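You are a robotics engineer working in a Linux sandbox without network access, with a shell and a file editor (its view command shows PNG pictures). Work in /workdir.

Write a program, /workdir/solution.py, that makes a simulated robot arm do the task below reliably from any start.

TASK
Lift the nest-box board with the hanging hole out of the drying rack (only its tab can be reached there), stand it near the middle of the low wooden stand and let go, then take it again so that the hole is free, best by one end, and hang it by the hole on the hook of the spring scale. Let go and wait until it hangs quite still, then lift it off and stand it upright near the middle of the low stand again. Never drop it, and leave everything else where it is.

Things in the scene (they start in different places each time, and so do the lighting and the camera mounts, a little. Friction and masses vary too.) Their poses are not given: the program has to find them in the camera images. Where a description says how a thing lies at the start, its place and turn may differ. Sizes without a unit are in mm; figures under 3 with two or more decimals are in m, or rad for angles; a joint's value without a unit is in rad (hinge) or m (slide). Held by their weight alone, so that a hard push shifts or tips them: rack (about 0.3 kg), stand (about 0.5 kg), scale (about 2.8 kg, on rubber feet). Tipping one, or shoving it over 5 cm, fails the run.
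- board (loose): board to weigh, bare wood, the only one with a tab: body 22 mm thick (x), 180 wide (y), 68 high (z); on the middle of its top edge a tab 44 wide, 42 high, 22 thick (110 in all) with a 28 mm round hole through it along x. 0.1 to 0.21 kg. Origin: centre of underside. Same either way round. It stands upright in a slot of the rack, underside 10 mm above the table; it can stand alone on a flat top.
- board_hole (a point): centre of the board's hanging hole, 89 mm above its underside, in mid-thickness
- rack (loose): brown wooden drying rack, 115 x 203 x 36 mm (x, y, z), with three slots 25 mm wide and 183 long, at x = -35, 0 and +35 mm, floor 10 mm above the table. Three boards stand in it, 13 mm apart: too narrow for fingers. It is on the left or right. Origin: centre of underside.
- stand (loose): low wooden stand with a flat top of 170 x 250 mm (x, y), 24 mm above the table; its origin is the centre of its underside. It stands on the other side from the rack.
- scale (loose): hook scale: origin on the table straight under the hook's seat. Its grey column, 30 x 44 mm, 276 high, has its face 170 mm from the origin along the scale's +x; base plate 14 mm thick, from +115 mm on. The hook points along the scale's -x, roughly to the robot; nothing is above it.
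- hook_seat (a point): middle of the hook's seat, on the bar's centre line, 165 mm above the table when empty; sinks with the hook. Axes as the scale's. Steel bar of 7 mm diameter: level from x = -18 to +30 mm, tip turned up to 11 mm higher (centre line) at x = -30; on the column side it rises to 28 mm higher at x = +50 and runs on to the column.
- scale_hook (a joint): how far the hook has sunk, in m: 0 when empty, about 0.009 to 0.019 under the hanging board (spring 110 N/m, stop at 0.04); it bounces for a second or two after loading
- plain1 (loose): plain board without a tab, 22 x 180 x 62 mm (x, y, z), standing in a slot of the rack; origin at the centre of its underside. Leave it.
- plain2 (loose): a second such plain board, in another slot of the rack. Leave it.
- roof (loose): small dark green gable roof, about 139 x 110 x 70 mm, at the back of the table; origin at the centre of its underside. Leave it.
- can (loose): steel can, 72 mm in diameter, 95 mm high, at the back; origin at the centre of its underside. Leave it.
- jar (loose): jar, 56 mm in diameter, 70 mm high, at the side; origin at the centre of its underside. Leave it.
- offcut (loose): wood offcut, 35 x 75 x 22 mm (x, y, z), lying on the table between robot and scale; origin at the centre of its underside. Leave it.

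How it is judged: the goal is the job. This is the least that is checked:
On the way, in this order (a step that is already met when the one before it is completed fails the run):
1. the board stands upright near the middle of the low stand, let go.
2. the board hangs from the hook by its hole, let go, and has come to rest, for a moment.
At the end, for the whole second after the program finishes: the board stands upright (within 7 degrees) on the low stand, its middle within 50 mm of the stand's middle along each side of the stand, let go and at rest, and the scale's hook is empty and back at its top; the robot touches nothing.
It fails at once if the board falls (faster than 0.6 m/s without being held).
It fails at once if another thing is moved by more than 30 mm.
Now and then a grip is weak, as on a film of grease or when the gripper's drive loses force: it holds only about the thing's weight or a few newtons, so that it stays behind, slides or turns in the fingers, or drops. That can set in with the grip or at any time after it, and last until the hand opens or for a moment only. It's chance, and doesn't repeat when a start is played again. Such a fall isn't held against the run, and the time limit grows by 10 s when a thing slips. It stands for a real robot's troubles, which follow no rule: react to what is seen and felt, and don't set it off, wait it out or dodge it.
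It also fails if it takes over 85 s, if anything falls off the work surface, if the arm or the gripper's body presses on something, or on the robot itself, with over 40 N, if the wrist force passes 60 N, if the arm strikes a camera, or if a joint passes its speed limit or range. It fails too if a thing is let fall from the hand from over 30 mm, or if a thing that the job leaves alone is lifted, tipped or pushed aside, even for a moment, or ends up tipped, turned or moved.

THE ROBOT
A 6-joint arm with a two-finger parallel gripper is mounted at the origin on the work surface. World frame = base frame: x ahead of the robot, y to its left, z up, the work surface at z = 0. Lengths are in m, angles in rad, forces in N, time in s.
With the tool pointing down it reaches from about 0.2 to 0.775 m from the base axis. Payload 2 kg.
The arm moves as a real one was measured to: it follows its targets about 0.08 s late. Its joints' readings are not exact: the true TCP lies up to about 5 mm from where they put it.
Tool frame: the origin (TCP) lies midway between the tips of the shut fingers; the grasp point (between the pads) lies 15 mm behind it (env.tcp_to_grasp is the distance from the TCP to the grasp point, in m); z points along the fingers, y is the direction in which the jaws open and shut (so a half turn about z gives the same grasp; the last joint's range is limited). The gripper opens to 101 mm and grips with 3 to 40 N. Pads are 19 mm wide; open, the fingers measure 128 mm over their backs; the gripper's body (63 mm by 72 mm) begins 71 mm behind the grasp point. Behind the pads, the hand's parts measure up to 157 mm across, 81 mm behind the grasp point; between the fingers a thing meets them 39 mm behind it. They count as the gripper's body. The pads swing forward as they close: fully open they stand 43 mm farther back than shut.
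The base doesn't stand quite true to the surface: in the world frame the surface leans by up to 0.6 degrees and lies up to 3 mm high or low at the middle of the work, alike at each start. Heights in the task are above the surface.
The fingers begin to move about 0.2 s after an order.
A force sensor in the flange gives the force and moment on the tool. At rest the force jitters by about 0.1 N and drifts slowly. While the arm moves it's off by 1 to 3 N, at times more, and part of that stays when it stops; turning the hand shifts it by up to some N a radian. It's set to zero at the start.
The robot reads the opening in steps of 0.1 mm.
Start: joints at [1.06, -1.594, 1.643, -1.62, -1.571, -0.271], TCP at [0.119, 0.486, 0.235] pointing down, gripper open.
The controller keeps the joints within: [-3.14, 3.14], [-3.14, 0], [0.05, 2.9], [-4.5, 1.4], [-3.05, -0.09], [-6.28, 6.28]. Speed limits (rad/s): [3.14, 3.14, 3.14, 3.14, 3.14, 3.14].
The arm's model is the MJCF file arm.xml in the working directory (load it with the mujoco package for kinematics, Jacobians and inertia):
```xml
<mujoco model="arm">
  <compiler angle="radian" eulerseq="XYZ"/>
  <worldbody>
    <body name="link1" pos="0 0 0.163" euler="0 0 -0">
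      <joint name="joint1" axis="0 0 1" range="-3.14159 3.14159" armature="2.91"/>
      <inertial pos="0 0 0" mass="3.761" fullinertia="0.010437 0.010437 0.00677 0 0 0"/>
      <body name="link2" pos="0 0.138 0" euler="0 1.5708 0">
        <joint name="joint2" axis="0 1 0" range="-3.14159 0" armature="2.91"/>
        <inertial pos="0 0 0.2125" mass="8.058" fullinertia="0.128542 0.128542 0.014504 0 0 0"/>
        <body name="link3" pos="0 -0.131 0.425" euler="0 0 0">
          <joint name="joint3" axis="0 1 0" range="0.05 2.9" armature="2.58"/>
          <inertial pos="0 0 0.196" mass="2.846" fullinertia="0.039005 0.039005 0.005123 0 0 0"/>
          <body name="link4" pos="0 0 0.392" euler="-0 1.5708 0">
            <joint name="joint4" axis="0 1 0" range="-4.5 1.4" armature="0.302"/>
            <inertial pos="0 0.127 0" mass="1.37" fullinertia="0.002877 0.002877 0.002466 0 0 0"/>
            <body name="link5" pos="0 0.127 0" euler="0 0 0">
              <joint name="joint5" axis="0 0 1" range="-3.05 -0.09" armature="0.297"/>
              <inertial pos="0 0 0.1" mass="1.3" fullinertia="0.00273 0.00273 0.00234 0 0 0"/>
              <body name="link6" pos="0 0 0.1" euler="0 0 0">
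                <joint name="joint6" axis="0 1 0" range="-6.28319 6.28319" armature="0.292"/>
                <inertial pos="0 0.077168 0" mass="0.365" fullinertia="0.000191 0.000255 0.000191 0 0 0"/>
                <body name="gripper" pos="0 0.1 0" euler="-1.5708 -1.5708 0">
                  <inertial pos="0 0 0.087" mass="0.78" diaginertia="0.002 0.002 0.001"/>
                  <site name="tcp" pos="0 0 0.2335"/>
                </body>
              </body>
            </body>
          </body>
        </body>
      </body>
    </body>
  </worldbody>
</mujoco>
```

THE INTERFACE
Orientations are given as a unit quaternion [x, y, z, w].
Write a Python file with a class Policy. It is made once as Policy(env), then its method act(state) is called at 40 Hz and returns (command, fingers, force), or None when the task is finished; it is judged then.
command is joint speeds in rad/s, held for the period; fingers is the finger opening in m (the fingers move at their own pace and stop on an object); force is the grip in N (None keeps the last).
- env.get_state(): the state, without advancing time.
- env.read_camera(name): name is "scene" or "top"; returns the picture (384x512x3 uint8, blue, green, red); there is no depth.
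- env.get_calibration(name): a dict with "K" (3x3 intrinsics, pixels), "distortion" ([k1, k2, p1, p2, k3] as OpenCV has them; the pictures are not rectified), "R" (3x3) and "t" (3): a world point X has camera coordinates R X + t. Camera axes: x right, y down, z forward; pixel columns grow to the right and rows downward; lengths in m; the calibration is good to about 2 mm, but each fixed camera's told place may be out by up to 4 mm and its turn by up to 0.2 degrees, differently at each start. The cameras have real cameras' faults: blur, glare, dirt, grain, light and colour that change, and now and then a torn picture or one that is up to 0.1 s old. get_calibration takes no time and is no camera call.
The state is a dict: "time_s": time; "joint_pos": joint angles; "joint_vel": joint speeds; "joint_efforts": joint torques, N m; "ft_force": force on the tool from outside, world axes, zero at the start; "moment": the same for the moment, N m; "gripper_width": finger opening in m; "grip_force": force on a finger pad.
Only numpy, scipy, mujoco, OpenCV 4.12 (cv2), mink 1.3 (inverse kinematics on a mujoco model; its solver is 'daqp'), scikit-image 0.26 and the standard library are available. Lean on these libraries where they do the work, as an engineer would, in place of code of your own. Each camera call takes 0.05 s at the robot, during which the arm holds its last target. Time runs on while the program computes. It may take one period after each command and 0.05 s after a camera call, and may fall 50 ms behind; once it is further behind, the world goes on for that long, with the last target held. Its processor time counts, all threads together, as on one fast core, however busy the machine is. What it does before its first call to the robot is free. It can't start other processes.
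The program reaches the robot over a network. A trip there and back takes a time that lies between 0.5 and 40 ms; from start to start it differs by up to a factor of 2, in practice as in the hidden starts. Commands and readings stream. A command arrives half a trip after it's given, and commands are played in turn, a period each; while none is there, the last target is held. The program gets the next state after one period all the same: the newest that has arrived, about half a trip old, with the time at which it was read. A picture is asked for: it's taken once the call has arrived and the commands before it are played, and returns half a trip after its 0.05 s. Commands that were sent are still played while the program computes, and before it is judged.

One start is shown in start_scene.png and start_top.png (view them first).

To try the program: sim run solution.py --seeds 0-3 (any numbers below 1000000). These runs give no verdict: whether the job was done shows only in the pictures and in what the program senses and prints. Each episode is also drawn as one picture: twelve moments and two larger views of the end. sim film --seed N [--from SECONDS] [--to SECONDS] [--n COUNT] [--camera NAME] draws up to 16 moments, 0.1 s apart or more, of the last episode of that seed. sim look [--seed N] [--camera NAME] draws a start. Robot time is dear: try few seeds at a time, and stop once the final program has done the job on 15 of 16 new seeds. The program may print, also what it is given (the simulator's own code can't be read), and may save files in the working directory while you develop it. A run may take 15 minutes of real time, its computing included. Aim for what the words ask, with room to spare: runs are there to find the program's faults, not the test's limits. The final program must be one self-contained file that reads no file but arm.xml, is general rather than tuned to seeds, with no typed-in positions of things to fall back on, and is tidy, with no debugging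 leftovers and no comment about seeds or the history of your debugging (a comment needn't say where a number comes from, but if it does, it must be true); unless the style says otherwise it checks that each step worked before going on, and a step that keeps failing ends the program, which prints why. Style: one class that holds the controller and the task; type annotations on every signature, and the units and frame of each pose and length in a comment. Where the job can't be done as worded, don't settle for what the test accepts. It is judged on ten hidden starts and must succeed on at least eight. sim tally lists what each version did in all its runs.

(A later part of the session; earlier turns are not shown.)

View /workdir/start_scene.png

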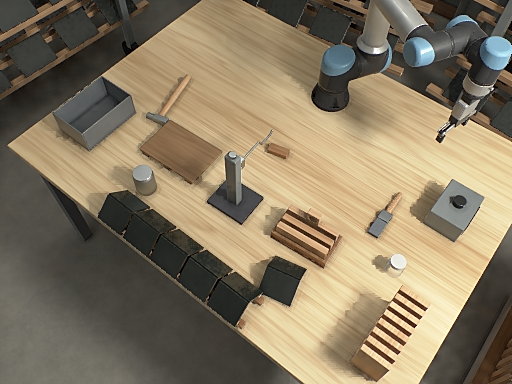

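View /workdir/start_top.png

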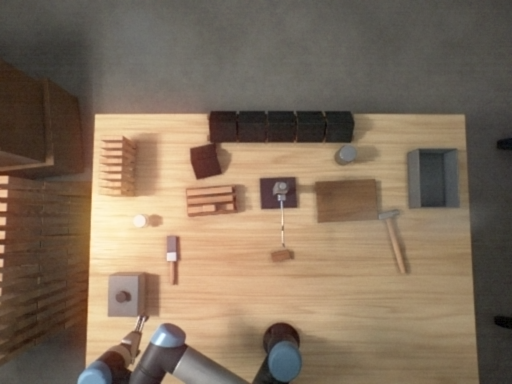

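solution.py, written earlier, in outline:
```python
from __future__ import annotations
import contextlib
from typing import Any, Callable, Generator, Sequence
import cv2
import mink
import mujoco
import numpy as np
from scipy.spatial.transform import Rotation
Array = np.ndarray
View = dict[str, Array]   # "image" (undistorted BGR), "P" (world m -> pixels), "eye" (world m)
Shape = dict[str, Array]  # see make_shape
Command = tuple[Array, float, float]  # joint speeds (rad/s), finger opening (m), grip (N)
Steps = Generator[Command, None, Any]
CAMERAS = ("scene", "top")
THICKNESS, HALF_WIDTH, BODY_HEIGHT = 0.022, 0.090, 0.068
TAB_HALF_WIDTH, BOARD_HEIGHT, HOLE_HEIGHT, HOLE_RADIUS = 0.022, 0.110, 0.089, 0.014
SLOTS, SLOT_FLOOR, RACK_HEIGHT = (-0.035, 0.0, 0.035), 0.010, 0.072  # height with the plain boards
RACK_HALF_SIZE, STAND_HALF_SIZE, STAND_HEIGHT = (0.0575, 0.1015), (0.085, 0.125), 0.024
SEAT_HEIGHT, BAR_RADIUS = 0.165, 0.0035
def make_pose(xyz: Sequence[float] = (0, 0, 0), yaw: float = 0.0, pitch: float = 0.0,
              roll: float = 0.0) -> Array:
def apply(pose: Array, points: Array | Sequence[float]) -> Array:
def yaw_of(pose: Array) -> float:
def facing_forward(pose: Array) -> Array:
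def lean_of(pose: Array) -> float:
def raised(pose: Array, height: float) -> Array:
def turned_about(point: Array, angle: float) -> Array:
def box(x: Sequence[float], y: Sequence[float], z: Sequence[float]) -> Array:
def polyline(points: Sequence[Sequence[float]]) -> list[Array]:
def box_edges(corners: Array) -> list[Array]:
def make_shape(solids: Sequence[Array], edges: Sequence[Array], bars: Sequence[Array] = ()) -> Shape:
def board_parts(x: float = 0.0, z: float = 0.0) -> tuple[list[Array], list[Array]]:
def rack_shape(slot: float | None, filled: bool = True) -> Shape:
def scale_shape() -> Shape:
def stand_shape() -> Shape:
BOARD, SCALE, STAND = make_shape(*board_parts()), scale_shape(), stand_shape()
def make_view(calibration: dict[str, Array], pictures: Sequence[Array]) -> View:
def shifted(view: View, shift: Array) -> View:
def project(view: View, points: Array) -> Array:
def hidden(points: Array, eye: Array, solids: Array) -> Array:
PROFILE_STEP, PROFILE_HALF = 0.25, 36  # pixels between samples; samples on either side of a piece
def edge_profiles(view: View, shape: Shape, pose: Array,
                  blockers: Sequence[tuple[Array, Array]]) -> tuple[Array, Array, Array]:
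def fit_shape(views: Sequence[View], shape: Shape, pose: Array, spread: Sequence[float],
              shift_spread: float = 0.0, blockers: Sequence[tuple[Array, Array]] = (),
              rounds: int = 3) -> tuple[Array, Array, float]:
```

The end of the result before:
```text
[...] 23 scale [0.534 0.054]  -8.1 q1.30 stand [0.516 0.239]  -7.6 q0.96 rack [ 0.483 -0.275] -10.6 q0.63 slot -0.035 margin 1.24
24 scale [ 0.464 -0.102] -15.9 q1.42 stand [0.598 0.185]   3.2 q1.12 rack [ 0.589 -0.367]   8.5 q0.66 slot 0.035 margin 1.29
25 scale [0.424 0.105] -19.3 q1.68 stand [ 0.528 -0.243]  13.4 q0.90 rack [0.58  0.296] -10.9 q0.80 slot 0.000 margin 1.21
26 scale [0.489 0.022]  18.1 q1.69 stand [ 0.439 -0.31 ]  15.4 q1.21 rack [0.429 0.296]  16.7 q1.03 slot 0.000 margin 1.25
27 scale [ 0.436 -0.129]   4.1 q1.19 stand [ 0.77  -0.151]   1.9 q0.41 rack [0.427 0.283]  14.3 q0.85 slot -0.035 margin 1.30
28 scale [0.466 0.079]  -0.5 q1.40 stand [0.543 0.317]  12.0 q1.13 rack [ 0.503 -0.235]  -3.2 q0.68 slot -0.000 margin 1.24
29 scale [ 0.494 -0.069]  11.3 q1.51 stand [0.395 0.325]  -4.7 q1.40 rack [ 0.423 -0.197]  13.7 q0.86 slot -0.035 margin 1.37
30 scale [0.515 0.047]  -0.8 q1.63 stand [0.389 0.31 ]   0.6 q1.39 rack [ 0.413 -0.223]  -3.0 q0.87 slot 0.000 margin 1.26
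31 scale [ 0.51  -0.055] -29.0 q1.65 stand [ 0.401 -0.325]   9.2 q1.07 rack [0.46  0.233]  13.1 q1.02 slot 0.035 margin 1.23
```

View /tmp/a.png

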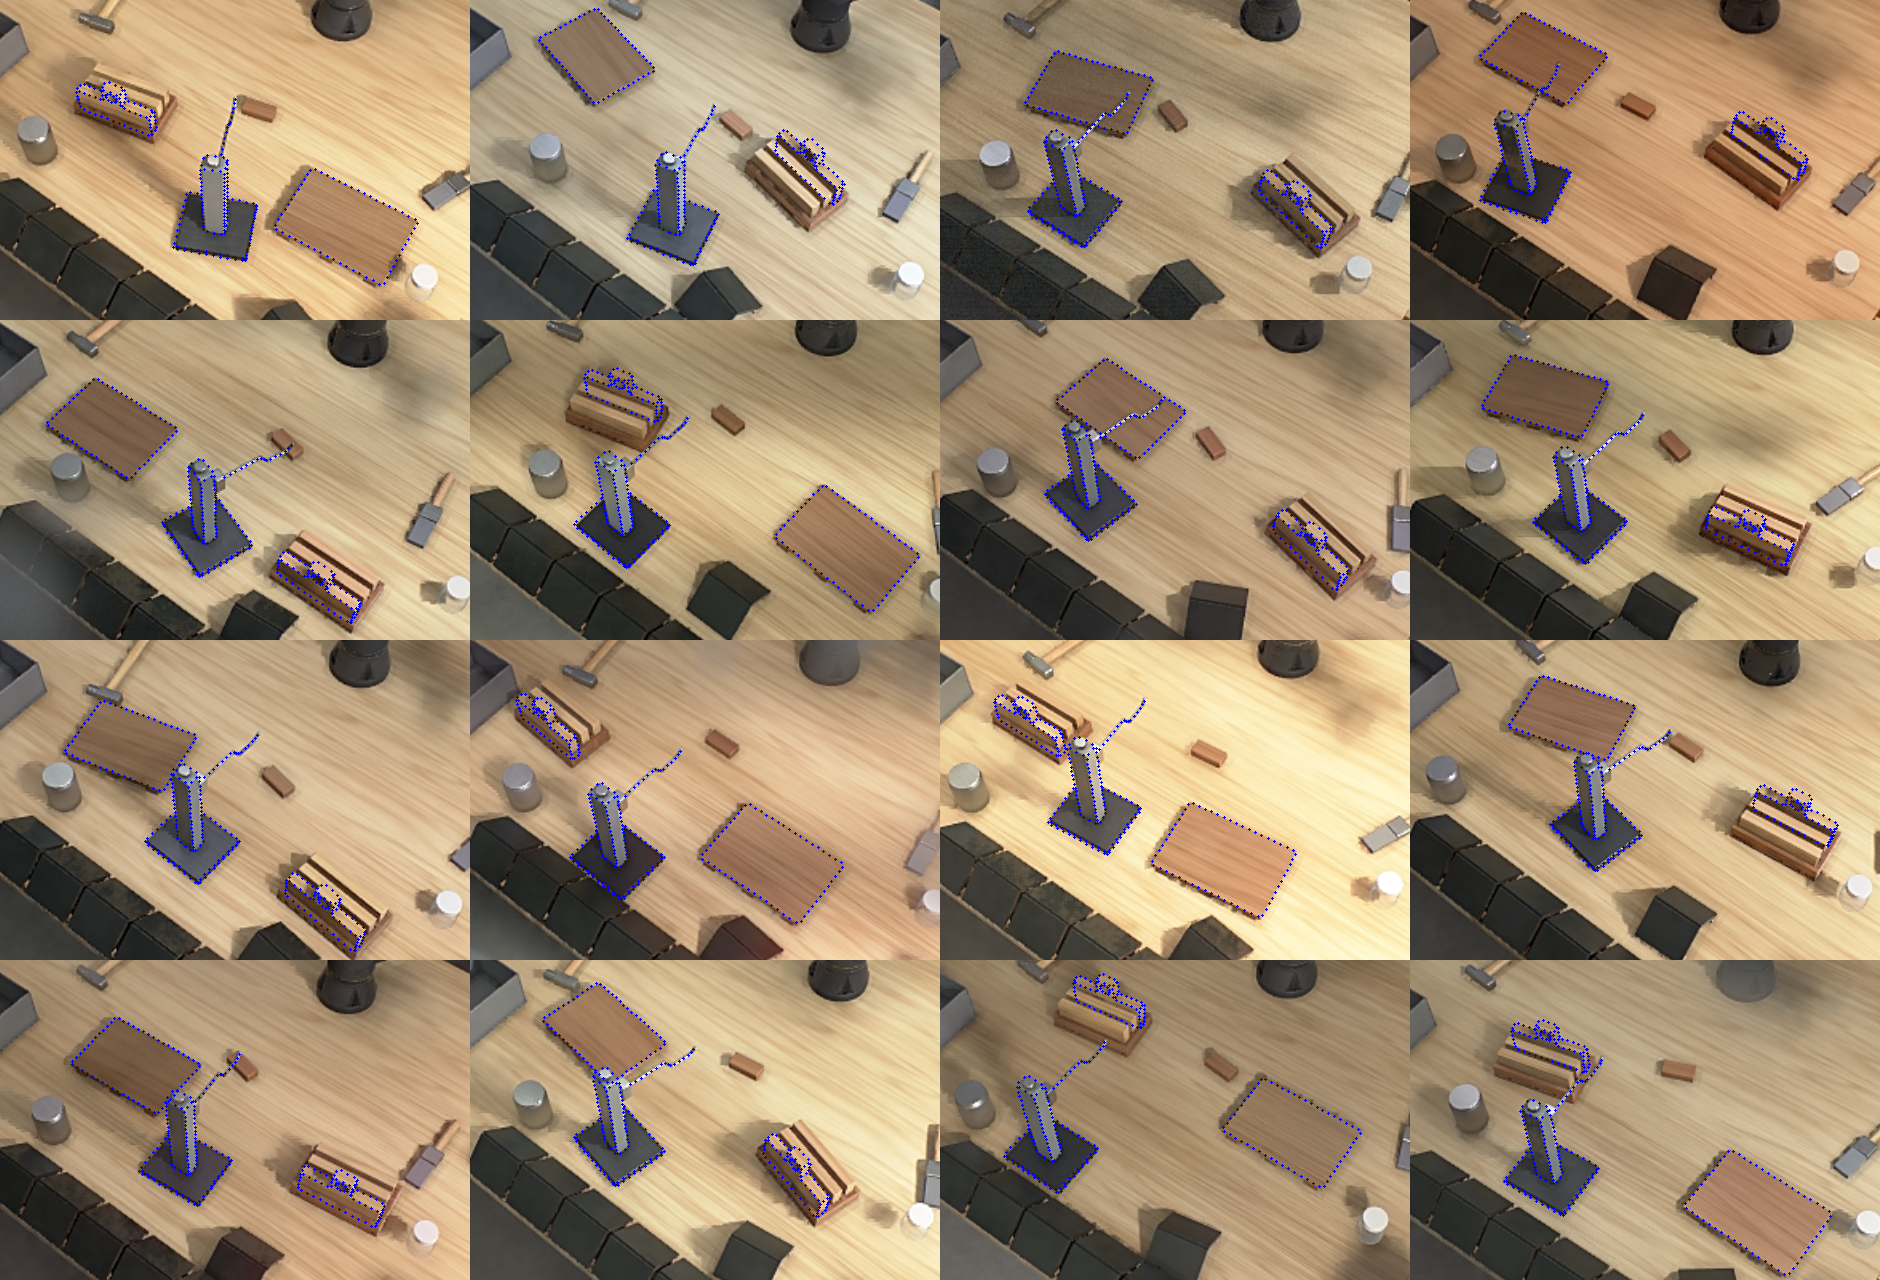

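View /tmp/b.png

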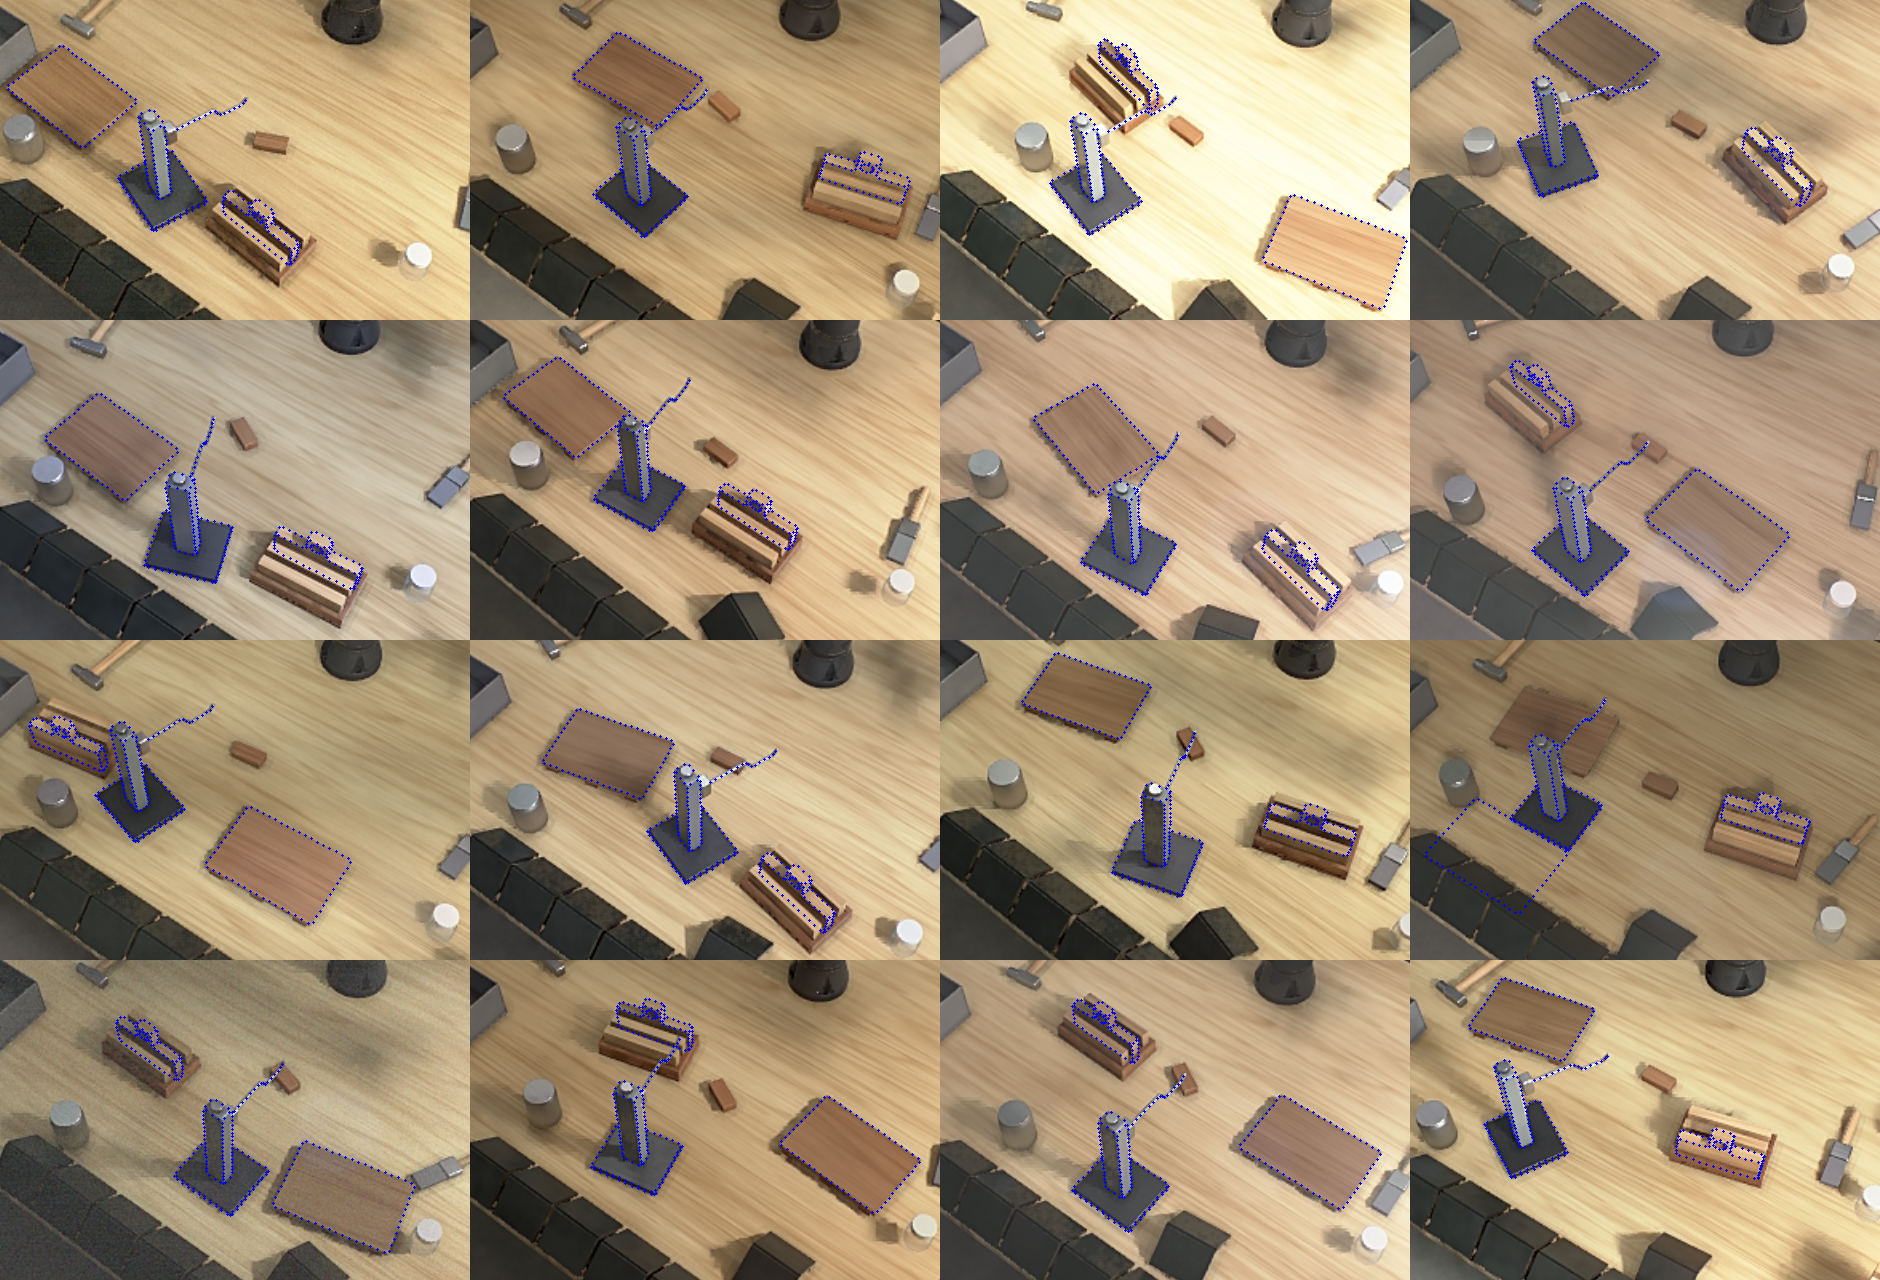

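```bash
cd /workdir; cat > t10.py <<'E'
import solution as m, numpy as np, cv2, pickle, glob
np.set_printoptions(precision=2,suppress=True,linewidth=200)
fs=sorted(glob.glob('data/p*.pkl'))+sorted(glob.glob('old/p*.pkl'))
yaws=np.radians(np.arange(-48,49,6)); T=m.make_template([(0, 0.210, 0.290, 0), (0, 0.170, 0.250, 1)])
def feats(v,kind):
    b,g,r=cv2.split(np.log(v['image']+15))
    red=r-g
    if kind==0: return red
    if kind==1: return np.maximum(red,np.median(red[100:300,130:400]))
    if kind==2: return np.maximum(red,np.median(red[100:300,130:400]))*2
R=[]
for i,f in enumerate(fs):
    d=pickle.load(open(f,'rb')); views=[m.make_view(d['cal'][n],d['im'][n]) for n in m.CAMERAS]; row=[]
    for k in range(3):
        c=m.search_plan(views,[feats(v,k) for v in views],T,.024,yaws,3); row+=[c[0][0],c[1][0] if len(c)>1 else 0]
        if i==27: print(k,[(round(s,2),p[:2,3],round(m.fit_shape(views,m.STAND,p,m.ON_TABLE,1)[2],2)) for s,p in c])
    if i==27: cv2.imwrite('/tmp/a.png',np.vstack([np.hstack([v['image'] for v in views]),np.hstack([cv2.merge([feats(v,0)*500+40]*3) for v in views])]).clip(0,255).astype(np.uint8))
    R.append(row)
R=np.array(R); print(R.min(0),R.max(0),(R[:,::2]/np.maximum(R[:,1::2],.3)).min(0))
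E
python t10.py
```

View /tmp/a.png

```text
0 [(0.43, array([0.74, 0.06]), 0.51), (0.42, array([0.43, 0.29]), 0.32), (0.4, array([ 0.76, -0.16]), 0.4)]
1 [(0.44, array([ 0.45, -0.25]), 0.54), (0.38, array([0.42, 0.29]), 0.45), (0.28, array([ 0.42, -0.19]), 0.12)]
2 [(0.56, array([ 0.45, -0.25]), 0.54), (0.49, array([0.42, 0.29]), 0.34), (0.36, array([ 0.41, -0.2 ]), 0.13)]
[0.33 0.32 0.28 0.22 0.46 0.29] [0.74 0.51 0.74 0.5  0.86 0.56] [1.01 0.93 1.  ]
```

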